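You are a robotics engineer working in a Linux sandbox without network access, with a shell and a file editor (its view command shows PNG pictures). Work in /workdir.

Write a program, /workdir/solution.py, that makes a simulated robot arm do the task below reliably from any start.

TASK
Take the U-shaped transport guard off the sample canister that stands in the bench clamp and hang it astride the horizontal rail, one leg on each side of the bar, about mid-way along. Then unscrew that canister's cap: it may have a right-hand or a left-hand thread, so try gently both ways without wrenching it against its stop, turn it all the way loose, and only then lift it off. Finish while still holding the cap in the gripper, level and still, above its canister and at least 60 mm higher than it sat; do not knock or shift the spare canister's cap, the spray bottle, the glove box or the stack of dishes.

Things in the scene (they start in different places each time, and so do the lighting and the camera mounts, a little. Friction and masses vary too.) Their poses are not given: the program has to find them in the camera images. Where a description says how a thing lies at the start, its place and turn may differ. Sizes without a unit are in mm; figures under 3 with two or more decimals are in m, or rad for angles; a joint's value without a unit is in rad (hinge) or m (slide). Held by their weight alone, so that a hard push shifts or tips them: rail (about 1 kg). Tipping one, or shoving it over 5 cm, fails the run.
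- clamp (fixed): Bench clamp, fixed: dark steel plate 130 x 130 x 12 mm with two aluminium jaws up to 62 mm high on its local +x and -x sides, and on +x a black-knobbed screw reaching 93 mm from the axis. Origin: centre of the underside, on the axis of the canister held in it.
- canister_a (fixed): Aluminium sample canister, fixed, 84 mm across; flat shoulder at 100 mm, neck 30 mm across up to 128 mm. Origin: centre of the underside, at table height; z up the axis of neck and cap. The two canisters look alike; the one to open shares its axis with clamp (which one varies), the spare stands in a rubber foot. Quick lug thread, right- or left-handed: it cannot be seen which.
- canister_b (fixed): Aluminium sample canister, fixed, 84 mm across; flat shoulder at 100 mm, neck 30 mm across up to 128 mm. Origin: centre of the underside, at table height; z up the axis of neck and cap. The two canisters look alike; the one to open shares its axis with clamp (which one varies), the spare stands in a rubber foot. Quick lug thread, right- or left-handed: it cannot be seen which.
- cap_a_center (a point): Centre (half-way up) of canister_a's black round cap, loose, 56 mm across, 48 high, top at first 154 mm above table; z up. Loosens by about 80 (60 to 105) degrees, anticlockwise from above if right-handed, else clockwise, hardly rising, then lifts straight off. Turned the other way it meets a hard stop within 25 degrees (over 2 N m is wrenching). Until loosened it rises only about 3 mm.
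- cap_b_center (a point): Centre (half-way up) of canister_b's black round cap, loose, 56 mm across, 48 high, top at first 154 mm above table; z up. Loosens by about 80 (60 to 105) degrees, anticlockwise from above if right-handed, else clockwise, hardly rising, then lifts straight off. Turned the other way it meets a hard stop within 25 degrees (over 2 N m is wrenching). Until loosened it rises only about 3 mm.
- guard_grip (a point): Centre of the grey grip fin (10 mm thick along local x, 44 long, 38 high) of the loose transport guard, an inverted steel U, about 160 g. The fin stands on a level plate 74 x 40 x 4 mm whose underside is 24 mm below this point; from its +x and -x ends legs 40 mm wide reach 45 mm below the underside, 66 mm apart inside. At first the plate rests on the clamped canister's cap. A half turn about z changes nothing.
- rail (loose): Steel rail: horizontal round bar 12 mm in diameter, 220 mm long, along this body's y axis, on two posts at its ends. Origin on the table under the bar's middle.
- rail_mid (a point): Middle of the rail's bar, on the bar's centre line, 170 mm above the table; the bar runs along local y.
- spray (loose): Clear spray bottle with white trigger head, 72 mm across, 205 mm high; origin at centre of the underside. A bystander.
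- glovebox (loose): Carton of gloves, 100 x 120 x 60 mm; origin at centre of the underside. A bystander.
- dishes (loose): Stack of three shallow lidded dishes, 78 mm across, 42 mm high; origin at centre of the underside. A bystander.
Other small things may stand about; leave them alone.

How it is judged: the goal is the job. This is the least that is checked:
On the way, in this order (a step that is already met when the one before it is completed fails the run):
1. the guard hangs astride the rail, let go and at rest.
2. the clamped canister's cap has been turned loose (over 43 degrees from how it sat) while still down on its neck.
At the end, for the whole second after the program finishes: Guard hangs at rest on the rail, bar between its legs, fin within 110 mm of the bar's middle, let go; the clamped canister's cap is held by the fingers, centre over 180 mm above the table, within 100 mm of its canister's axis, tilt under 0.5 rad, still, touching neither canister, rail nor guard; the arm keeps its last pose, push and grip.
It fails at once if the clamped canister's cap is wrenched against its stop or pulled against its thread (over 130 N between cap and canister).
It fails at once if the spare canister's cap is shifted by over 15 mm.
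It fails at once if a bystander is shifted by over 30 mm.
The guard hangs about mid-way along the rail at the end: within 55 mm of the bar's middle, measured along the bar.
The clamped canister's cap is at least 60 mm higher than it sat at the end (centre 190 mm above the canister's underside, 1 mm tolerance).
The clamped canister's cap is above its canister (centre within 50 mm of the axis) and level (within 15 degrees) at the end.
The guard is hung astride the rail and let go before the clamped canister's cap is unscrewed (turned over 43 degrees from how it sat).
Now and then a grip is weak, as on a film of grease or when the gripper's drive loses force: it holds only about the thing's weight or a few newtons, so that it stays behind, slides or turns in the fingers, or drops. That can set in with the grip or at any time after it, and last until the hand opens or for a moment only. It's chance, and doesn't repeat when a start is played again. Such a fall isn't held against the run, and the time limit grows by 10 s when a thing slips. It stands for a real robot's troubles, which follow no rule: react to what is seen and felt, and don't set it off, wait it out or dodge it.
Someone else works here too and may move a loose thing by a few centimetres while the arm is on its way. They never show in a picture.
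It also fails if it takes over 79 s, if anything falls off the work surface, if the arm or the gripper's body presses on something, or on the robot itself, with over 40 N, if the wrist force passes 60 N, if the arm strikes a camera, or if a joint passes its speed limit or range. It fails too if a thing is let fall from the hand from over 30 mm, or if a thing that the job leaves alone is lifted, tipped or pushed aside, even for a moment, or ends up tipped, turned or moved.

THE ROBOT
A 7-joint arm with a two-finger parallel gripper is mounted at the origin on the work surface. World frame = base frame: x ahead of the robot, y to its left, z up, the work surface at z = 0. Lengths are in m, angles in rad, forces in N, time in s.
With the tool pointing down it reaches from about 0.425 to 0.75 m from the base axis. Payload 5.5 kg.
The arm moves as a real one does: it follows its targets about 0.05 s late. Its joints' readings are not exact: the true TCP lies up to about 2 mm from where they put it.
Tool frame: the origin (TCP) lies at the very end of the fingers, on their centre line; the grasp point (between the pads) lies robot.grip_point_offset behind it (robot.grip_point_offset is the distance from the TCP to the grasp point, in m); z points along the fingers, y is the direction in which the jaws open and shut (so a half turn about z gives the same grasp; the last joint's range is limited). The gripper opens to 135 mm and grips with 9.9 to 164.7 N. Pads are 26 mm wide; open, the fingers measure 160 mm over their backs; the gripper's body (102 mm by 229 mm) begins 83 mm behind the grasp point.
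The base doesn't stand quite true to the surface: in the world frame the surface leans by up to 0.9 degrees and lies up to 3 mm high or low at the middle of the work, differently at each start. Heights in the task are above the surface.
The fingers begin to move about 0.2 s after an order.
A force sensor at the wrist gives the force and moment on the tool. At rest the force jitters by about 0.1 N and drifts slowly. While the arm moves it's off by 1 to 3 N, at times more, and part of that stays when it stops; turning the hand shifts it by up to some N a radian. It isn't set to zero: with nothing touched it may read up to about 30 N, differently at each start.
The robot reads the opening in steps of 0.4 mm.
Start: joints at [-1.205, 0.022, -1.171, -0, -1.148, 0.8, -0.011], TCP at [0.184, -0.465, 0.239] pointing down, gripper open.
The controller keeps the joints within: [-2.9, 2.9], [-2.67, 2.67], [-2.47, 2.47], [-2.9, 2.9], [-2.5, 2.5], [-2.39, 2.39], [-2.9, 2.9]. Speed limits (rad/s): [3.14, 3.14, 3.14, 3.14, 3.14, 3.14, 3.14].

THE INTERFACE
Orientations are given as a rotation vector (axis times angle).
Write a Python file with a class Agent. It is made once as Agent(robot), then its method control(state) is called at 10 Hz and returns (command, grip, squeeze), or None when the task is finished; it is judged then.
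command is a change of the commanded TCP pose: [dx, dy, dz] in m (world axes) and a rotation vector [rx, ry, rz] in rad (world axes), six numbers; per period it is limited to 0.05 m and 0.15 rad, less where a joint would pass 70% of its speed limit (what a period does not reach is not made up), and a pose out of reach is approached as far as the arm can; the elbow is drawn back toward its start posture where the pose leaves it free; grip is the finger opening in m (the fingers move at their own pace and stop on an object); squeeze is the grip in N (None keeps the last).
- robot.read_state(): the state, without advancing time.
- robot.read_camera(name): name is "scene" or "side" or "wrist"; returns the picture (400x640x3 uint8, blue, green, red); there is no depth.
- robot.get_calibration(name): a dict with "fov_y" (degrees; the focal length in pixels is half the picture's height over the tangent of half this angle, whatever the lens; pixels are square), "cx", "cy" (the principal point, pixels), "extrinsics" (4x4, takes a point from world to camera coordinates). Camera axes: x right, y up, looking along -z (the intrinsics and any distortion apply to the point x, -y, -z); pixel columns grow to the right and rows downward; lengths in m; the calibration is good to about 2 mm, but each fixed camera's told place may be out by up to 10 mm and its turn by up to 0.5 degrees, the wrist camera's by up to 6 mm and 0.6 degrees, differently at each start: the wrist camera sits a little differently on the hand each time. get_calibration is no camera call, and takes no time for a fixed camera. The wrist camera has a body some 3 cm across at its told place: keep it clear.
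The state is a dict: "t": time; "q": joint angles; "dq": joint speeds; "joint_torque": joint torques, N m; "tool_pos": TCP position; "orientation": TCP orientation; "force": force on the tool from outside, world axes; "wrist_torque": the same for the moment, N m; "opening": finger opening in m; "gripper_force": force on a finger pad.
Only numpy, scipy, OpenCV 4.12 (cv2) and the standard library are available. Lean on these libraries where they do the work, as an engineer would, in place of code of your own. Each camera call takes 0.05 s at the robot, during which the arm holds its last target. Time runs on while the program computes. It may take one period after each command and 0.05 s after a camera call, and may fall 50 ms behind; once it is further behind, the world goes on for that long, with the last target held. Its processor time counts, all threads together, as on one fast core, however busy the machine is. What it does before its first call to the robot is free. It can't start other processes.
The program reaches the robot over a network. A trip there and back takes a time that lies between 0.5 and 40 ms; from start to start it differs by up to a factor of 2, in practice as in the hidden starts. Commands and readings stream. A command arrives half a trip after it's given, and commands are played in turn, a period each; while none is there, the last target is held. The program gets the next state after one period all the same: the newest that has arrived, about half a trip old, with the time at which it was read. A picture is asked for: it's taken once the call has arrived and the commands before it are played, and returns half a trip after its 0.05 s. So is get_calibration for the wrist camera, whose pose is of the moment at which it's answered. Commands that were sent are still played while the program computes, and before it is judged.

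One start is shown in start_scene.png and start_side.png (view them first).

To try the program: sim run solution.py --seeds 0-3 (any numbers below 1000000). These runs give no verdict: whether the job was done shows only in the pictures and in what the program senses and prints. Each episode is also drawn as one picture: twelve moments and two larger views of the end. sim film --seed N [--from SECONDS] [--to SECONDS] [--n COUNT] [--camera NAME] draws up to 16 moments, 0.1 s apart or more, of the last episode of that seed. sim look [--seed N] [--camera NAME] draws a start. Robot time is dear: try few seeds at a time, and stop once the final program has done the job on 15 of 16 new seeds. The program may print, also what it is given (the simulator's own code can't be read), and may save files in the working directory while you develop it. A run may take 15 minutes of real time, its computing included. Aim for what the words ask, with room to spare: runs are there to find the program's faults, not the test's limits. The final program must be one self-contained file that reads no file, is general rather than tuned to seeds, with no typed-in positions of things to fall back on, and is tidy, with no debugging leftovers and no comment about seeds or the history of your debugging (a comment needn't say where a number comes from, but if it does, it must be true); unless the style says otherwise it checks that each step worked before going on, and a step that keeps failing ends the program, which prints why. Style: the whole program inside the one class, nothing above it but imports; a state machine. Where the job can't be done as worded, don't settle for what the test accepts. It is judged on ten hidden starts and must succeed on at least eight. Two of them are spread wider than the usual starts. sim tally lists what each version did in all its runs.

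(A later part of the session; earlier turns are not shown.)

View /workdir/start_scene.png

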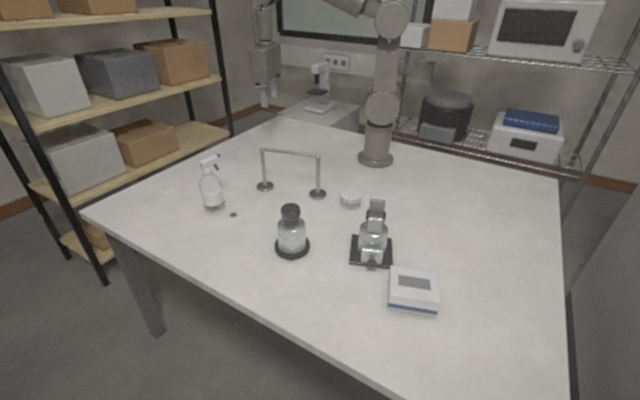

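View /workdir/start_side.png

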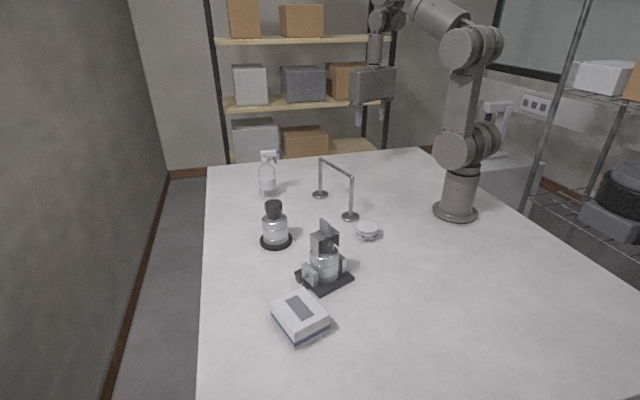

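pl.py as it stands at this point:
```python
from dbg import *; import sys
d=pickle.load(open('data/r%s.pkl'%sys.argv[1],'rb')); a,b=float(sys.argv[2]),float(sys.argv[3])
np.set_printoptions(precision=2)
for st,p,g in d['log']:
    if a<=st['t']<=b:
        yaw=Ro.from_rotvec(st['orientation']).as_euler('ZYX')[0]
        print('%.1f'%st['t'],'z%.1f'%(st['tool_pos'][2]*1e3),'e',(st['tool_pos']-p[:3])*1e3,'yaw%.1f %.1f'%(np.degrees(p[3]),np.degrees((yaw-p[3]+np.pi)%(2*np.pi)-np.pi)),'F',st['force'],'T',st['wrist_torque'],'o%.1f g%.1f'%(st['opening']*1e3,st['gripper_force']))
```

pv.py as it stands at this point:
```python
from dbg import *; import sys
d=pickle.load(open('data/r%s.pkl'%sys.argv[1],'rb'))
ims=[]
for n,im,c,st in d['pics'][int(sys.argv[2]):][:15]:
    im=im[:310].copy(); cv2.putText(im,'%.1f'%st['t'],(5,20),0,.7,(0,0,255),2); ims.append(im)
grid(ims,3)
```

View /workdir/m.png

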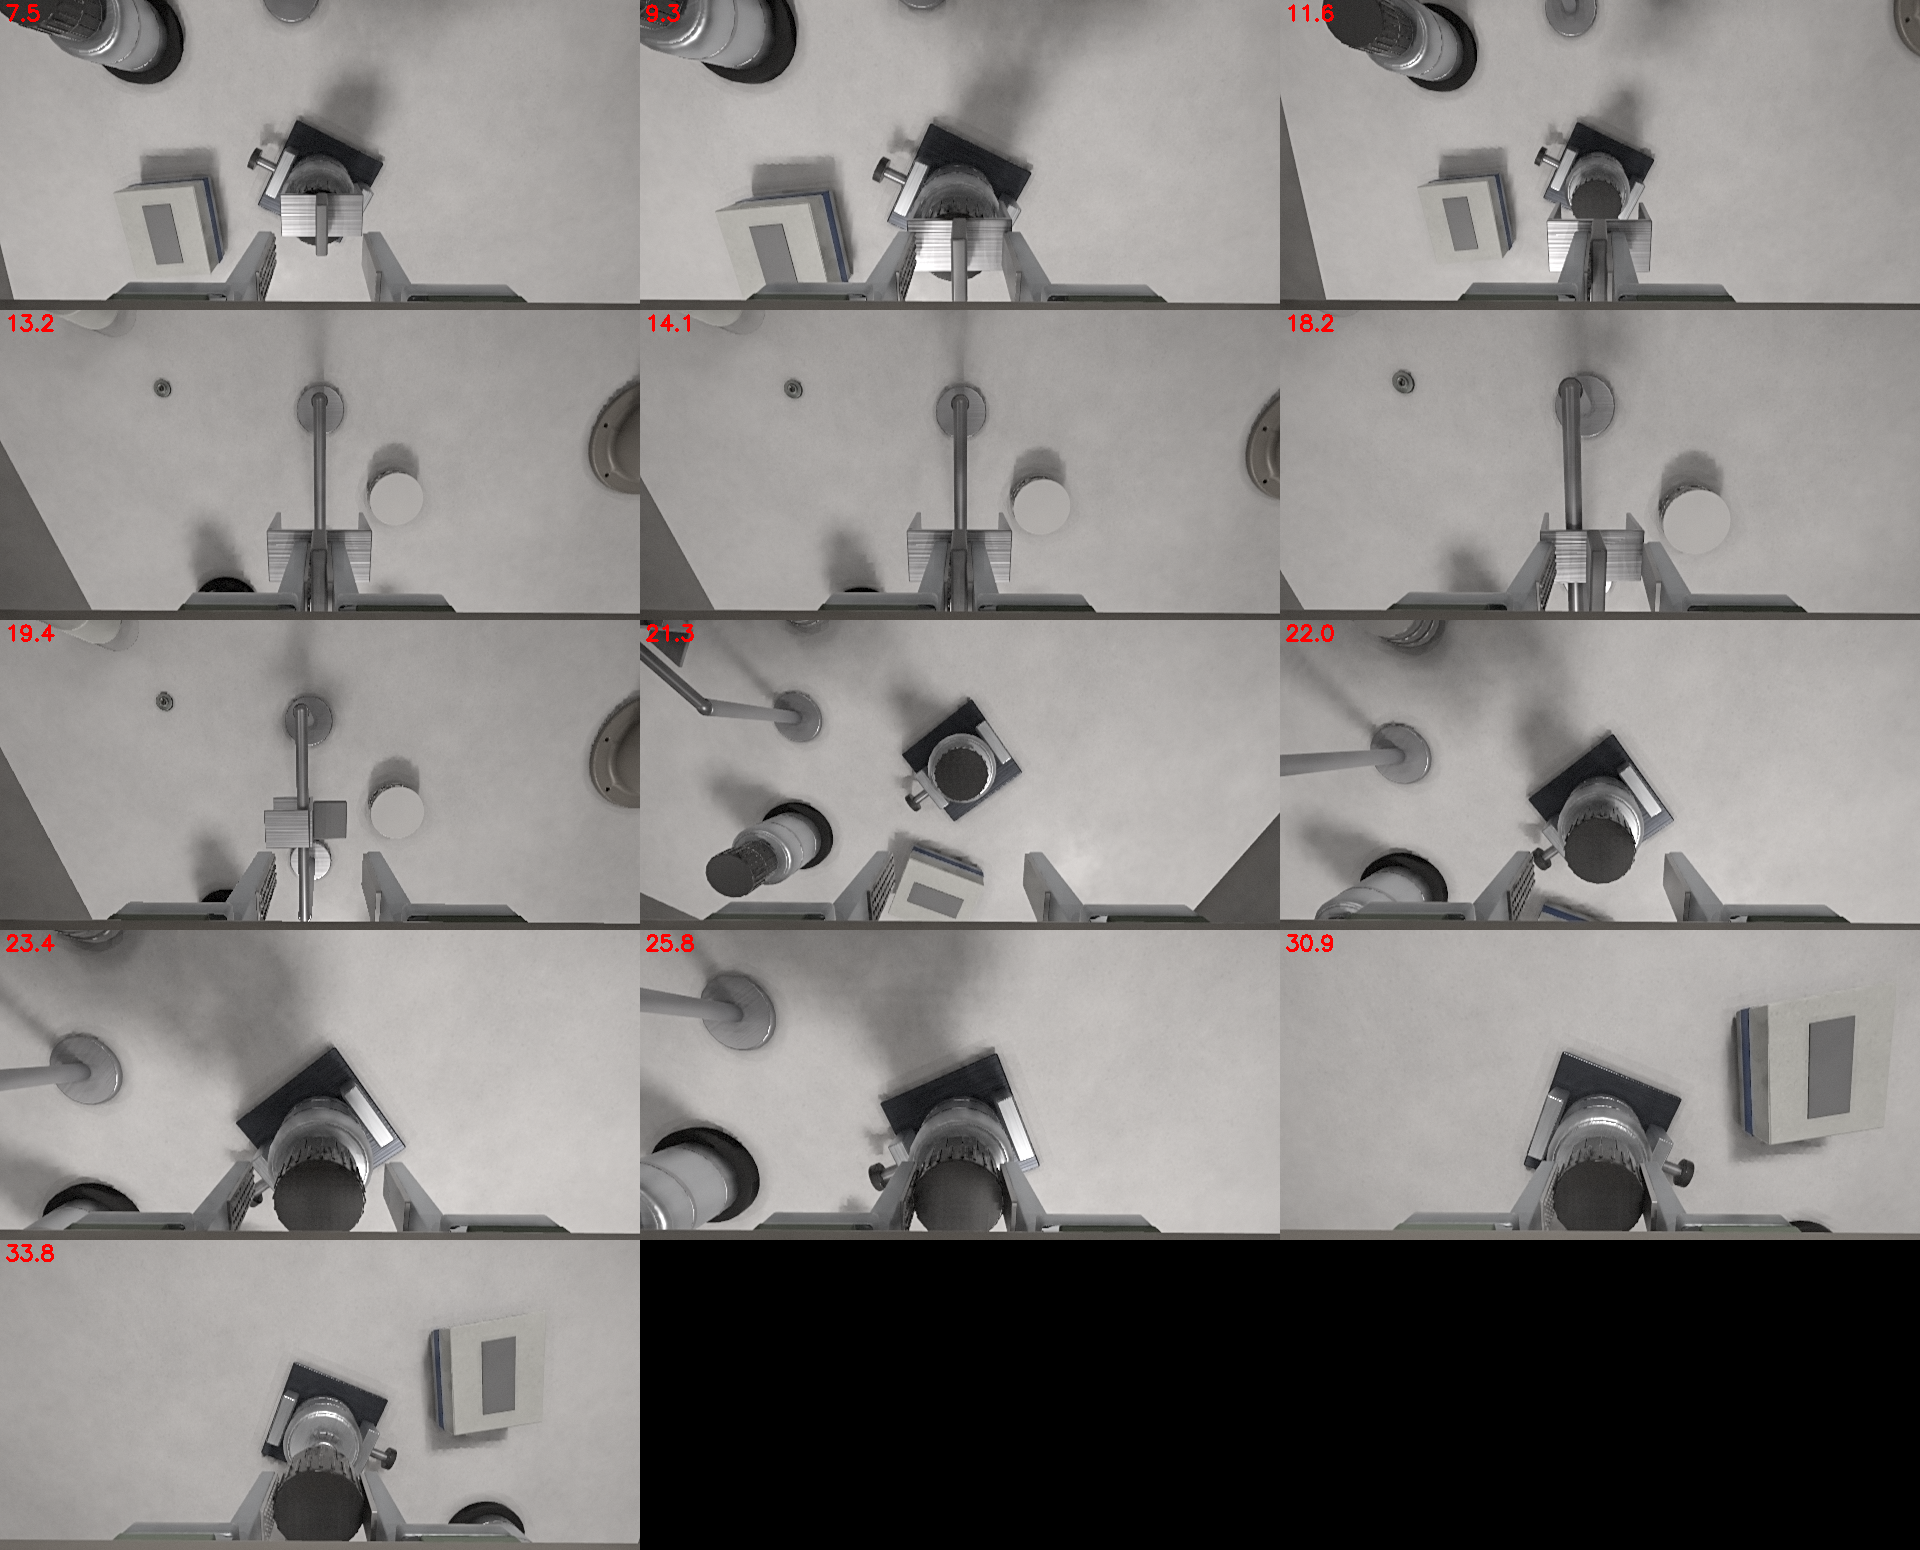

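```bash
cd /workdir; python3 pl.py 03103 7.5 9.6; python3 pl.py 03103 13 17.5;  python3 pl.py 03103 22 34; python3 pv.py 10778 5
```

View /workdir/m.png

```text
7.5 z222.1 e [0.13 1.48 2.97] yaw273.0 0.2 F [ -0.6   -2.66 -11.02] T [-0.03 -0.18  0.04] o59.9 g0.0
7.9 z220.5 e [ 0.42 -0.63  5.06] yaw273.0 0.0 F [ -0.63  -2.62 -11.01] T [-0.02 -0.22  0.04] o59.9 g0.0
8.0 z218.4 e [ 0.64 -0.59  8.43] yaw272.9 0.0 F [ -0.55  -2.76 -10.32] T [-0.03 -0.18  0.05] o59.9 g0.0
8.1 z214.2 e [ 0.67 -0.58 10.93] yaw272.9 0.1 F [-0.22 -2.61 -9.95] T [-0.03 -0.18  0.04] o59.9 g0.0
8.2 z208.0 e [ 0.65 -0.58 12.32] yaw272.8 0.1 F [ -0.9   -2.56 -11.06] T [-0.03 -0.18  0.04] o59.9 g0.0
8.3 z200.8 e [ 0.61 -0.57 12.89] yaw272.8 0.2 F [ -0.7   -2.24 -11.43] T [-0.03 -0.19  0.04] o59.9 g0.0
8.4 z193.0 e [ 0.57 -0.59 12.68] yaw272.7 0.2 F [ -0.15  -2.64 -10.9 ] T [-0.04 -0.18  0.04] o59.9 g0.0
8.5 z185.2 e [ 0.45 -0.66 11.66] yaw272.7 0.1 F [ -0.6   -2.87 -11.21] T [-0.03 -0.19  0.04] o59.9 g0.0
8.6 z177.9 e [ 0.06 -0.46  9.82] yaw272.6 0.1 F [ -0.47  -2.89 -11.5 ] T [-0.03 -0.18  0.04] o59.9 g0.0
8.7 z171.6 e [-0.39 -0.22  7.15] yaw272.6 0.1 F [ -0.58  -2.72 -11.76] T [-0.03 -0.2   0.05] o59.9 g0.0
8.8 z166.8 e [-0.54 -0.36  3.71] yaw272.6 0.1 F [ -0.21  -3.3  -11.04] T [-0.04 -0.19  0.05] o59.9 g0.0
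8.9 z164.1 e [-0.49 -0.38  1.03] yaw272.6 0.0 F [ -0.37  -2.61 -11.17] T [-0.03 -0.19  0.04] o59.9 g0.0
9.0 z163.6 e [-0.17 -0.21  0.47] yaw272.6 0.0 F [ -0.33  -2.44 -10.83] T [-0.03 -0.21  0.05] o59.9 g0.0
9.1 z163.6 e [ 0.02 -0.11  0.46] yaw272.6 0.0 F [ -0.5   -2.5  -11.01] T [-0.04 -0.19  0.04] o59.9 g0.0
9.2 z163.6 e [0.27 0.03 0.46] yaw272.6 0.0 F [ -0.44  -2.76 -11.25] T [-0.04 -0.18  0.04] o59.9 g0.0
9.3 z163.5 e [0.22 0.   0.37] yaw272.6 0.0 F [ -0.46  -2.74 -11.2 ] T [-0.04 -0.18  0.04] o59.9 g0.0
9.5 z163.3 e [-0.19 -0.22  0.23] yaw272.6 -0.0 F [ -0.69  -2.58 -10.98] T [-0.03 -0.18  0.04] o59.9 g0.0
9.6 z163.2 e [-0.38 -0.34  0.15] yaw272.6 -0.0 F [ -0.6   -2.76 -11.  ] T [-0.03 -0.19  0.04] o59.9 g0.0
13.1 z275.0 e [ 0.   -0.55  0.01] yaw254.8 -0.1 F [ -0.44  -2.87 -13.28] T [-0.15 -0.16  0.03] o9.8 g39.9
13.2 z275.1 e [ 0.04 -0.06  3.  ] yaw254.8 -0.1 F [ -0.44  -2.51 -12.91] T [-0.08 -0.18  0.04] o9.8 g39.9
13.5 z274.3 e [0.11 1.09 9.11] yaw254.7 -0.0 F [ -0.55  -2.49 -12.51] T [-0.08 -0.16  0.05] o9.8 g39.9
13.6 z269.8 e [ 0.33  2.32 12.97] yaw254.7 0.1 F [ -0.74  -2.53 -12.5 ] T [-0.07 -0.16  0.04] o9.8 g39.9
13.7 z262.1 e [ 0.31  2.35 12.15] yaw254.7 0.1 F [ -0.01  -2.6  -12.77] T [-0.08 -0.16  0.04] o9.8 g39.9
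13.8 z254.0 e [0.1  1.42 6.97] yaw254.7 0.1 F [ -0.18  -2.5  -13.  ] T [-0.09 -0.16  0.04] o9.8 g39.9
13.9 z248.4 e [-0.03  0.35  1.41] yaw254.7 0.0 F [ -0.42  -2.69 -13.65] T [-0.09 -0.17  0.04] o9.8 g39.9
14.0 z246.8 e [-0.05 -0.08 -0.21] yaw254.7 0.0 F [ -0.37  -2.63 -13.44] T [-0.1  -0.18  0.04] o9.8 g39.9
14.1 z246.9 e [-0.04 -0.13  2.04] yaw254.7 0.0 F [ -0.43  -2.59 -12.94] T [-0.09 -0.17  0.04] o9.8 g39.9
14.4 z246.6 e [ 0.06 -0.19  7.42] yaw254.7 -0.0 F [ -0.09  -2.64 -12.54] T [-0.08 -0.19  0.04] o9.8 g39.9
14.5 z243.4 e [ 0.14 -0.19 12.23] yaw254.7 -0.0 F [ -0.64  -2.62 -12.32] T [-0.08 -0.16  0.04] o9.8 g39.9
14.6 z236.5 e [-0.05 -0.16 14.55] yaw254.8 -0.0 F [ -0.96  -2.03 -12.  ] T [-0.09 -0.16  0.03] o9.8 g39.9
14.7 z227.6 e [-0.52 -0.08 14.87] yaw254.8 -0.0 F [ -0.25  -2.05 -12.15] T [-0.08 -0.17  0.04] o9.8 g39.9
14.8 z218.1 e [-1.18  0.03 13.36] yaw254.8 -0.0 F [ -0.89  -2.   -12.73] T [-0.09 -0.18  0.04] o9.8 g39.9
14.9 z209.1 e [-1.94  0.14 10.04] yaw254.8 -0.0 F [ -0.41  -2.63 -13.01] T [-0.08 -0.17  0.04] o9.8 g39.9
15.0 z202.0 e [-1.9   0.13  5.04] yaw254.8 -0.0 F [ -1.08  -2.51 -12.79] T [-0.08 -0.15  0.03] o9.8 g39.9
15.1 z197.8 e [-1.01 -0.01  0.89] yaw254.8 -0.0 F [ -0.85  -2.15 -13.01] T [-0.09 -0.19  0.03] o9.8 g39.9
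15.2 z196.8 e [-0.65 -0.06 -0.17] yaw254.8 -0.0 F [ -1.14  -2.26 -13.06] T [-0.09 -0.17  0.04] o9.8 g39.9
15.3 z196.9 e [-0.41 -0.1  -0.05] yaw254.8 -0.0 F [ -0.99  -2.44 -12.75] T [-0.08 -0.18  0.04] o9.8 g39.9
15.4 z196.9 e [-0.28 -0.12  0.97] yaw254.8 -0.0 F [ -0.92  -2.24 -12.68] T [-0.09 -0.16  0.04] o9.8 g39.9
15.5 z196.9 e [-0.1  -0.15  2.01] yaw254.8 -0.0 F [ -0.86  -2.35 -12.47] T [-0.09 -0.17  0.04] o9.8 g39.9
15.6 z196.2 e [ 0.3  -0.2   2.24] yaw254.8 0.0 F [ -0.92  -2.1  -12.32] T [-0.08 -0.18  0.04] o9.8 g39.9
15.7 z195.0 e [ 0.3  -0.2   2.04] yaw254.8 0.0 F [ -0.61  -2.15 -12.6 ] T [-0.08 -0.16  0.04] o9.8 g39.9
15.8 z193.8 e [ 0.19 -0.19  1.86] yaw254.8 0.0 F [ -0.75  -2.12 -12.57] T [-0.09 -0.17  0.04] o9.8 g39.9
15.9 z192.7 e [ 0.16 -0.18  1.73] yaw254.8 0.0 F [ -0.91  -2.01 -12.6 ] T [-0.09 -0.17  0.03] o9.8 g39.9
16.0 z191.5 e [ 0.13 -0.18  1.62] yaw254.8 0.0 F [ -0.62  -2.46 -12.55] T [-0.09 -0.16  0.03] o9.8 g39.9
16.1 z190.5 e [ 0.11 -0.17  1.52] yaw254.8 0.0 F [ -0.84  -2.24 -12.42] T [-0.08 -0.17  0.03] o9.8 g39.9
16.2 z189.4 e [ 0.09 -0.17  1.44] yaw254.8 0.0 F [ -0.79  -2.46 -12.59] T [-0.09 -0.16  0.04] o9.8 g39.9
16.3 z188.6 e [ 0.11 -0.17  1.68] yaw254.8 0.0 F [ -0.39  -2.65 -12.64] T [-0.08 -0.17  0.05] o9.8 g39.9
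16.4 z187.9 e [ 0.21 -0.19  1.95] yaw254.8 0.0 F [ -0.43  -2.6  -12.52] T [-0.09 -0.17  0.04] o9.8 g39.9
16.5 z186.9 e [ 0.18 -0.18  1.93] yaw254.8 0.0 F [ -0.38  -2.71 -12.82] T [-0.08 -0.16  0.04] o9.8 g39.9
16.6 z185.8 e [ 0.17 -0.18  1.87] yaw254.8 0.0 F [ -0.34  -2.61 -12.62] T [-0.08 -0.16  0.03] o9.8 g39.9
16.7 z184.8 e [ 0.16 -0.18  1.83] yaw254.8 0.0 F [ -0.51  -2.47 -13.1 ] T [-0.08 -0.16  0.04] o9.8 g39.9
16.8 z183.7 e [ 0.16 -0.18  1.81] yaw254.8 0.0 F [ -0.66  -2.82 -12.81] T [-0.08 -0.17  0.04] o9.8 g39.9
16.9 z182.7 e [ 0.15 -0.18  1.79] yaw254.8 0.0 F [ -0.75  -3.04 -12.82] T [-0.08 -0.17  0.04] o9.8 g39.9
17.0 z181.7 e [ 0.15 -0.18  1.78] yaw254.8 0.0 F [ -0.46  -2.92 -12.86] T [-0.08 -0.17  0.04] o9.8 g39.9
17.1 z181.3 e [ 0.25 -0.19  1.37] yaw254.8 0.0 F [-2.44 -2.27 -2.54] T [-0.08  0.14  0.03] o9.8 g39.9
17.2 z181.3 e [ 0.51 -0.24  1.34] yaw254.8 0.0 F [-3.   -2.47 -1.39] T [-0.1   0.17  0.04] o9.8 g39.9
17.3 z181.3 e [ 0.53 -0.24  1.34] yaw254.8 0.0 F [-2.82 -2.57 -1.73] T [-0.09  0.2   0.03] o9.8 g39.9
17.4 z181.3 e [ 0.53 -0.24  1.35] yaw254.8 0.0 F [-2.82 -2.49 -1.63] T [-0.09  0.2   0.04] o9.8 g39.9
17.5 z181.3 e [ 0.53 -0.24  1.35] yaw254.8 0.0 F [-2.96 -2.63 -1.67] T [-0.09  0.2   0.04] o9.8 g39.9
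22.0 z179.4 e [0.99 0.29 2.  ] yaw210.0 -0.1 F [  0.06  -3.14 -10.79] T [-0.16 -0.08  0.02] o90.1 g0.0
22.2 z179.2 e [0.76 0.2  6.99] yaw210.0 -0.1 F [ -0.49  -2.51 -10.66] T [-0.17 -0.06  0.02] o90.1 g0.0
22.3 z176.0 e [ 0.69  0.2  11.28] yaw210.0 -0.1 F [ -0.44  -2.58 -10.24] T [-0.16 -0.06  0.02] o90.1 g0.0
22.4 z169.6 e [ 0.26  0.01 13.78] yaw210.0 -0.1 F [  0.12  -3.21 -10.36] T [-0.17 -0.06  0.01] o90.1 g0.0
22.5 z161.2 e [-0.54 -0.38 14.7 ] yaw210.0 -0.1 F [ -0.64  -2.57 -10.92] T [-0.16 -0.06  0.03] o90.1 g0.0
22.6 z151.8 e [-1.61 -0.94 14.14] yaw210.0 -0.1 F [ -0.98  -3.74 -11.22] T [-0.2  -0.01  0.03] o90.1 g0.0
22.7 z142.7 e [-1.16 -0.64 12.45] yaw210.0 -0.1 F [ -0.23  -2.48 -11.07] T [-0.16 -0.07  0.02] o90.1 g0.0
22.8 z134.5 e [-0.59 -0.29  9.4 ] yaw210.0 -0.1 F [ -0.83  -2.72 -10.72] T [-0.16 -0.07  0.03] o90.1 g0.0
22.9 z128.0 e [-0.47 -0.21  4.9 ] yaw210.0 -0.0 F [ -0.76  -2.88 -10.96] T [-0.17 -0.06  0.02] o90.1 g0.0
23.0 z124.3 e [-0.36 -0.15  1.17] yaw210.0 -0.0 F [ -0.74  -2.59 -11.38] T [-0.17 -0.06  0.02] o90.1 g0.0
23.1 z123.3 e [-0.22 -0.07  0.2 ] yaw210.0 -0.0 F [ -0.51  -2.53 -10.84] T [-0.17 -0.06  0.02] o90.1 g0.0
23.2 z123.3 e [-0.13 -0.02  0.22] yaw210.0 -0.0 F [ -0.61  -2.62 -10.7 ] T [-0.16 -0.07  0.03] o90.1 g0.0
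23.3 z123.4 e [-0.08  0.01  0.23] yaw210.0 -0.0 F [ -0.62  -2.57 -10.5 ] T [-0.16 -0.07  0.03] o90.1 g0.0
23.4 z123.4 e [-0.05  0.03  0.23] yaw210.0 0.0 F [ -0.62  -2.41 -10.62] T [-0.17 -0.06  0.02] o90.1 g0.0
23.6 z123.4 e [-0.01  0.05  0.24] yaw210.0 0.0 F [ -0.63  -2.57 -10.51] T [-0.16 -0.06  0.02] o90.1 g0.0
23.7 z123.4 e [0.01 0.07 0.24] yaw210.0 0.0 F [ -0.63  -2.42 -10.44] T [-0.16 -0.06  0.03] o90.1 g0.0
23.8 z123.4 e [0.02 0.07 0.24] yaw210.0 0.0 F [ -0.59  -2.5  -10.48] T [-0.17 -0.07  0.03] o80.3 g0.0
23.9 z123.4 e [0.04 0.08 0.25] yaw210.0 0.0 F [ -0.72  -2.64 -10.46] T [-0.17 -0.06  0.02] o61.5 g0.0
24.0 z123.4 e [ 0.26 -0.31  0.26] yaw210.0 0.0 F [ -0.75  -2.61 -11.21] T [-0.16 -0.05  0.03] o55.4 g25.0
24.1 z123.4 e [ 0.38 -0.52  0.27] yaw210.0 0.0 F [ -0.89  -1.75 -11.29] T [0.01 0.03 0.03] o55.4 g25.0
24.2 z123.4 e [ 0.37 -0.52  0.27] yaw210.0 0.0 F [ -0.74  -1.72 -11.34] T [0.01 0.03 0.03] o55.4 g25.0
24.3 z123.4 e [ 0.37 -0.52  0.26] yaw210.0 0.0 F [ -0.84  -1.68 -11.25] T [0.   0.03 0.03] o55.4 g25.0
24.4 z123.4 e [ 0.38 -0.52  0.26] yaw210.0 0.0 F [ -0.8   -1.7  -11.29] T [0.02 0.03 0.03] o55.4 g25.0
24.5 z123.4 e [ 0.38 -0.52  0.26] yaw210.0 0.0 F [ -0.92  -1.72 -11.27] T [0.01 0.03 0.03] o55.4 g25.0
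24.6 z123.4 e [ 0.37 -0.52  0.27] yaw210.0 0.0 F [ -0.85  -1.72 -11.21] T [0.01 0.03 0.03] o55.4 g25.0
24.7 z123.4 e [ 0.38 -0.52  0.27] yaw211.8 -1.7 F [ -0.91  -1.74 -11.23] T [0.01 0.03 0.03] o55.4 g25.0
24.8 z123.4 e [ 0.38 -0.53  0.26] yaw213.5 -2.8 F [ -0.51  -1.96 -11.42] T [-0.09 -0.05  0.02] o55.4 g25.0
24.9 z123.4 e [ 0.38 -0.53  0.27] yaw215.2 -2.8 F [ -0.22  -2.58 -11.1 ] T [-0.13 -0.05  0.03] o55.4 g25.0
25.0 z123.4 e [ 0.38 -0.53  0.26] yaw216.9 -2.8 F [ -0.38  -2.47 -11.46] T [-0.14 -0.07  0.02] o55.4 g25.0
25.1 z123.4 e [ 0.38 -0.53  0.27] yaw218.6 -2.8 F [ -0.46  -2.58 -11.93] T [-0.17 -0.08  0.02] o55.4 g25.0
25.2 z123.4 e [ 0.38 -0.54  0.27] yaw220.4 -2.7 F [ -0.23  -2.45 -12.06] T [-0.16 -0.08  0.03] o55.4 g25.0
25.3 z123.4 e [ 0.37 -0.54  0.27] yaw222.1 -2.7 F [ -0.73  -2.87 -11.79] T [-0.21 -0.04 -0.07] o55.4 g25.0
25.4 z123.4 e [ 0.44 -0.53  0.27] yaw223.8 -2.8 F [ -2.22  -4.13 -11.18] T [-0.52  0.29 -0.75] o55.4 g25.0
25.5 z123.4 e [ 0.49 -0.49  0.29] yaw223.8 -1.2 F [-2.12 -6.06 -9.99] T [-0.9   0.08 -1.24] o55.4 g25.0
25.6 z123.4 e [ 0.51 -0.41  0.27] yaw223.8 -0.1 F [-0.71 -7.39 -7.33] T [-1.33 -0.09 -1.01] o55.4 g25.0
25.7 z123.4 e [ 0.51 -0.32  0.22] yaw223.8 -0.1 F [-0.67 -7.25 -6.95] T [-1.3  -0.11 -1.  ] o55.4 g25.0
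25.8 z123.4 e [ 0.52 -0.24  0.17] yaw222.1 1.7 F [-0.61 -7.27 -6.98] T [-1.32 -0.14 -1.05] o55.4 g25.0
25.9 z123.4 e [ 0.52 -0.15  0.13] yaw220.4 3.1 F [-0.62 -7.02 -7.02] T [-1.3  -0.14 -0.5 ] o55.4 g25.0
26.1 z123.4 e [ 0.47 -0.08  0.11] yaw218.6 3.1 F [-2.39 -2.49 -9.18] T [-0.16  0.41 -0.02] o55.4 g25.0
26.1 z123.4 e [ 0.51 -0.07  0.1 ] yaw216.9 3.0 F [ -0.62  -2.84 -11.69] T [-0.15 -0.06  0.03] o55.4 g25.0
26.2 z123.4 e [ 0.51 -0.07  0.11] yaw215.2 3.0 F [ -0.88  -2.96 -11.69] T [-0.15 -0.09  0.04] o55.4 g25.0
26.4 z123.4 e [ 0.51 -0.07  0.1 ] yaw213.5 2.9 F [ -0.61  -2.62 -11.87] T [-0.17 -0.08  0.04] o55.4 g25.0
26.4 z123.4 e [ 0.57 -0.19  0.1 ] yaw211.8 2.9 F [ -1.32  -1.49 -11.86] T [0.2  0.14 0.03] o55.4 g25.0
26.6 z123.4 e [ 0.6  -0.22  0.11] yaw210.0 2.9 F [ -2.49   0.01 -12.06] T [0.72 0.39 0.05] o55.4 g25.0
26.6 z123.4 e [ 0.6  -0.25  0.11] yaw208.3 2.8 F [ -2.71   0.84 -11.57] T [0.87 0.47 0.06] o55.4 g25.0
26.8 z123.4 e [ 0.59 -0.29  0.11] yaw206.6 2.8 F [ -2.64   1.15 -11.45] T [1.   0.49 0.05] o55.4 g25.0
26.9 z123.4 e [ 0.6  -0.34  0.11] yaw204.9 2.8 F [ -2.58   1.46 -11.11] T [1.04 0.48 0.05] o55.4 g25.0
26.9 z123.4 e [ 0.61 -0.4   0.11] yaw203.2 2.8 F [ -2.41   1.49 -11.57] T [0.97 0.4  0.05] o55.4 g25.0
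27.1 z123.4 e [ 0.6  -0.46  0.11] yaw201.4 2.8 F [ -2.31   1.38 -11.82] T [0.92 0.46 0.05] o55.4 g25.0
27.1 z123.4 e [ 0.6  -0.53  0.1 ] yaw199.7 2.8 F [ -3.33   1.89 -11.8 ] T [1.06 0.74 0.06] o55.4 g25.0
27.2 z123.4 e [ 0.63 -0.61  0.1 ] yaw198.0 2.8 F [ -4.67   3.03 -10.71] T [1.34 1.11 0.08] o55.4 g25.0
27.4 z123.4 e [ 0.7  -0.69  0.11] yaw196.3 2.7 F [ -5.58   3.73 -10.11] T [1.49 1.23 0.09] o55.4 g25.0
27.4 z123.4 e [ 0.69 -0.64  0.1 ] yaw194.6 2.7 F [ -4.44   2.24 -10.58] T [1.22 0.95 0.07] o55.4 g25.0
27.6 z123.4 e [ 0.75 -0.74  0.1 ] yaw192.9 2.7 F [ -4.97   3.6  -10.05] T [1.58 1.12 0.07] o55.4 g25.0
27.6 z123.4 e [ 0.84 -0.88  0.11] yaw191.1 2.7 F [-5.46  5.03 -9.75] T [1.93 1.25 0.07] o55.4 g25.0
27.8 z123.4 e [ 0.93 -1.07  0.11] yaw189.4 2.7 F [-5.54  6.96 -9.68] T [2.26 1.35 0.07] o55.4 g25.0
27.9 z123.4 e [ 0.91 -1.08  0.1 ] yaw187.7 2.7 F [ -4.01   2.97 -10.84] T [1.41 0.84 0.05] o55.4 g25.0
27.9 z123.4 e [ 0.95 -1.21  0.1 ] yaw186.0 2.6 F [ -3.69   4.1  -10.69] T [1.55 0.86 0.06] o55.4 g25.0
28.1 z123.4 e [ 0.99 -1.33  0.1 ] yaw184.3 2.6 F [ -3.61   4.01 -11.22] T [1.64 0.85 0.05] o55.4 g25.0
28.1 z123.4 e [ 1.01 -1.47  0.1 ] yaw182.5 2.6 F [ -3.18   4.24 -10.81] T [1.65 0.79 0.04] o55.4 g25.0
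28.2 z123.4 e [ 1.02 -1.59  0.11] yaw180.8 2.6 F [ -2.77   3.56 -11.15] T [1.58 0.71 0.04] o55.4 g25.0
28.4 z123.4 e [ 1.02 -1.71  0.1 ] yaw176.8 4.9 F [ -2.73   3.21 -10.77] T [1.43 0.65 0.04] o55.4 g25.0
28.4 z123.4 e [ 1.02 -1.83  0.1 ] yaw172.8 6.3 F [-3.73  3.45 -9.58] T [1.43 1.02 0.06] o55.4 g25.0
28.6 z123.4 e [ 1.11 -1.98  0.06] yaw168.8 6.3 F [-5.88  5.98 -6.49] T [2.13 1.5  0.08] o55.4 g25.0
28.6 z123.5 e [ 1.38 -2.08  0.03] yaw164.8 6.2 F [-6.12  7.4  -6.74] T [2.6  1.68 0.07] o55.4 g25.0
28.8 z123.5 e [ 1.72 -2.2   0.07] yaw160.8 6.2 F [-5.39  8.03 -8.63] T [2.6  1.43 0.07] o55.4 g25.0
28.9 z123.5 e [ 1.87 -2.39  0.08] yaw156.8 6.2 F [-4.07  6.79 -9.71] T [2.31 1.1  0.05] o55.4 g25.0
28.9 z123.5 e [ 1.94 -2.56  0.08] yaw152.7 6.1 F [ -4.32   4.71 -10.64] T [1.84 1.1  0.04] o55.4 g25.0
29.1 z123.5 e [ 2.   -2.71  0.07] yaw148.7 6.1 F [-5.67  4.68 -8.25] T [1.96 1.56 0.07] o55.4 g25.0
29.1 z123.5 e [ 2.02 -2.75  0.06] yaw144.7 6.1 F [-4.99  4.91 -7.91] T [1.97 1.35 0.04] o55.4 g25.0
29.2 z123.5 e [ 1.97 -2.71  0.05] yaw140.7 6.1 F [ -4.17   3.68 -10.15] T [1.62 1.08 0.03] o55.4 g25.0
29.4 z123.5 e [ 1.95 -2.74  0.04] yaw136.7 6.1 F [ -3.19   2.94 -11.2 ] T [1.38 0.87 0.02] o55.4 g25.0
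29.4 z123.5 e [ 1.95 -2.77  0.05] yaw132.7 6.1 F [ -2.09   1.86 -11.13] T [ 1.2   0.67 -0.  ] o55.4 g25.0
29.6 z123.5 e [ 1.92 -2.83  0.04] yaw128.7 6.1 F [ -2.19   1.29 -11.61] T [0.95 0.73 0.  ] o55.4 g25.0
29.6 z123.5 e [ 1.92 -2.88  0.03] yaw124.7 6.1 F [ -3.52   1.21 -11.18] T [1.1  1.03 0.01] o55.4 g25.0
29.8 z123.5 e [ 1.98 -2.96  0.04] yaw120.7 6.1 F [ -4.49   2.94 -11.09] T [1.43 1.08 0.01] o55.4 g25.0
29.9 z123.5 e [ 2.04 -3.05  0.04] yaw116.7 6.1 F [ -3.98   3.6  -11.07] T [1.69 1.05 0.01] o55.4 g25.0
29.9 z123.5 e [ 1.93 -2.91  0.04] yaw112.6 6.1 F [ -2.68   0.65 -11.29] T [ 1.06  0.67 -0.02] o55.4 g25.0
30.1 z123.5 e [ 1.91 -2.88  0.05] yaw108.6 6.1 F [ -1.45   0.36 -11.44] T [ 0.88  0.51 -0.03] o55.4 g25.0
30.1 z123.5 e [ 1.9  -2.9   0.04] yaw104.6 6.1 F [ -1.84  -0.21 -11.56] T [ 0.68  0.54 -0.02] o55.4 g25.0
30.2 z123.5 e [ 1.89 -2.93  0.04] yaw100.6 6.1 F [ -2.87   0.54 -11.43] T [ 0.84  0.76 -0.02] o55.4 g25.0
30.4 z123.5 e [ 1.9  -2.95  0.04] yaw96.6 6.1 F [ -2.75   0.87 -11.38] T [ 1.03  0.78 -0.01] o55.4 g25.0
30.4 z123.5 e [ 1.91 -2.98  0.04] yaw92.6 6.1 F [ -2.71   1.04 -11.82] T [ 1.17  0.76 -0.01] o55.4 g25.0
30.6 z123.5 e [ 1.93 -3.04  0.04] yaw88.6 6.1 F [ -2.03   1.52 -11.97] T [ 1.19  0.56 -0.01] o55.4 g25.0
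30.6 z123.6 e [ 2.46 -2.79  0.14] yaw88.6 2.2 F [  0.52  -1.23 -12.58] T [ 0.59 -0.18  0.95] o55.4 g25.0
30.8 z123.6 e [ 2.43 -2.77  0.15] yaw88.6 -0.2 F [  2.5   -3.56 -10.75] T [-0.05 -0.57  0.97] o55.4 g25.0
30.9 z123.6 e [ 2.17 -2.4   0.16] yaw88.6 -0.2 F [  7.36  -8.22 -12.86] T [-1.24 -1.86  1.  ] o55.4 g25.0
30.9 z123.6 e [ 2.14 -2.33 -0.83] yaw88.6 -0.2 F [  7.53  -7.5  -13.25] T [-1.04 -1.89  0.99] o55.4 g25.0
31.1 z123.7 e [ 2.17 -2.27 -1.73] yaw88.6 -0.2 F [  4.9   -6.15 -19.59] T [-0.71 -1.22  0.98] o55.4 g25.0
31.2 z124.2 e [ 2.1  -2.2  -2.22] yaw88.6 -0.2 F [  5.5   -3.86 -22.59] T [-0.13 -1.37  0.97] o55.4 g25.0
31.3 z125.1 e [ 2.01 -1.91 -2.33] yaw88.6 -0.2 F [  4.7   -2.93 -22.78] T [ 0.1  -1.1   0.96] o55.4 g25.0
31.4 z126.6 e [ 1.88 -1.48 -1.86] yaw88.6 -0.1 F [  4.42  -3.   -21.86] T [ 0.04 -1.04  0.92] o55.4 g25.0
31.5 z128.1 e [ 1.74 -0.8  -1.36] yaw88.6 -0.1 F [  4.88  -5.05 -22.05] T [-0.52 -1.22  0.92] o55.4 g25.0
31.6 z129.0 e [ 1.59 -0.32 -1.42] yaw88.6 -0.1 F [  4.16  -5.28 -22.95] T [-0.63 -1.02  0.88] o55.4 g25.0
31.7 z129.9 e [ 1.57 -0.1  -1.53] yaw88.6 -0.1 F [  4.28  -6.9  -22.77] T [-0.99 -1.07  0.88] o55.4 g25.0
31.8 z130.9 e [ 1.57 -0.03 -1.58] yaw88.6 -0.0 F [  3.88  -6.97 -22.61] T [-1.06 -0.9   0.86] o55.4 g25.0
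31.9 z131.8 e [ 1.52 -0.04 -1.61] yaw88.6 -0.0 F [  3.94  -6.91 -21.23] T [-1.   -1.    0.77] o55.4 g25.0
32.0 z132.9 e [ 1.5  -0.04 -1.57] yaw88.6 -0.1 F [  2.86  -6.12 -19.5 ] T [-0.88 -0.82  0.6 ] o55.4 g25.0
32.1 z134.0 e [ 1.46 -0.05 -1.43] yaw88.6 -0.1 F [  2.64  -5.82 -16.88] T [-0.72 -0.7   0.39] o55.4 g25.0
32.2 z135.4 e [ 0.79 -0.06 -1.09] yaw88.6 -0.2 F [ -0.39  -3.42 -11.48] T [-0.03  0.15 -0.04] o55.4 g25.0
32.3 z136.5 e [ 0.69  0.2  -2.84] yaw88.6 -0.1 F [  2.27  -5.74 -12.59] T [-0.76 -0.49 -0.05] o55.4 g25.0
32.4 z138.0 e [ 0.59  0.2  -5.67] yaw88.6 -0.1 F [  2.42  -6.77 -13.24] T [-0.95 -0.76 -0.05] o55.4 g25.0
32.5 z141.3 e [ 0.51  0.17 -8.02] yaw88.6 -0.1 F [  2.82  -6.68 -12.87] T [-0.94 -0.8  -0.04] o55.4 g25.0
32.6 z146.0 e [ 0.25  0.14 -9.88] yaw88.6 -0.1 F [ -0.8   -3.17 -11.89] T [ 0.09  0.17 -0.05] o55.4 g25.0
32.7 z151.8 e [ -0.38   0.2  -11.21] yaw88.6 -0.1 F [ -0.8   -3.01 -11.92] T [ 0.05  0.16 -0.05] o55.4 g25.0
32.8 z158.6 e [ -0.32   0.31 -11.88] yaw88.6 -0.1 F [ -0.78  -2.64 -11.66] T [ 0.06  0.15 -0.04] o55.4 g25.0
32.9 z166.0 e [ -0.28   0.34 -11.94] yaw88.6 -0.0 F [ -0.73  -3.26 -11.96] T [ 0.05  0.15 -0.04] o55.4 g25.0
33.0 z173.7 e [ -0.23   0.37 -11.36] yaw88.6 -0.0 F [ -0.59  -2.97 -11.41] T [ 0.05  0.14 -0.05] o55.4 g25.0
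33.1 z181.4 e [ -0.16   0.41 -10.14] yaw88.6 0.0 F [ -0.63  -3.2  -12.32] T [ 0.06  0.16 -0.05] o55.4 g25.0
33.2 z188.9 e [-0.09  0.45 -8.32] yaw88.6 0.0 F [ -0.39  -3.39 -11.82] T [ 0.05  0.15 -0.05] o55.4 g25.0
33.3 z195.0 e [-0.07  0.46 -6.58] yaw88.6 0.0 F [ -0.34  -2.52 -11.71] T [ 0.05  0.15 -0.05] o55.4 g25.0
33.4 z199.7 e [-0.18  0.4  -4.72] yaw88.6 0.0 F [ -0.14  -2.82 -11.69] T [ 0.05  0.15 -0.05] o55.4 g25.0
33.5 z203.3 e [-0.21  0.38 -2.17] yaw88.6 0.0 F [ -0.86  -2.7  -11.52] T [ 0.05  0.16 -0.04] o55.4 g25.0
33.6 z205.3 e [-0.21  0.38 -0.15] yaw88.6 0.0 F [ -0.68  -2.88 -11.19] T [ 0.05  0.14 -0.05] o55.4 g25.0
33.7 z205.8 e [-0.24  0.37  0.3 ] yaw88.6 0.0 F [ -0.42  -3.14 -11.39] T [ 0.05  0.15 -0.05] o55.4 g25.0
33.8 z205.7 e [-0.26  0.35  0.24] yaw88.6 0.0 F [ -0.43  -3.14 -11.43] T [ 0.05  0.14 -0.05] o55.4 g25.0
```

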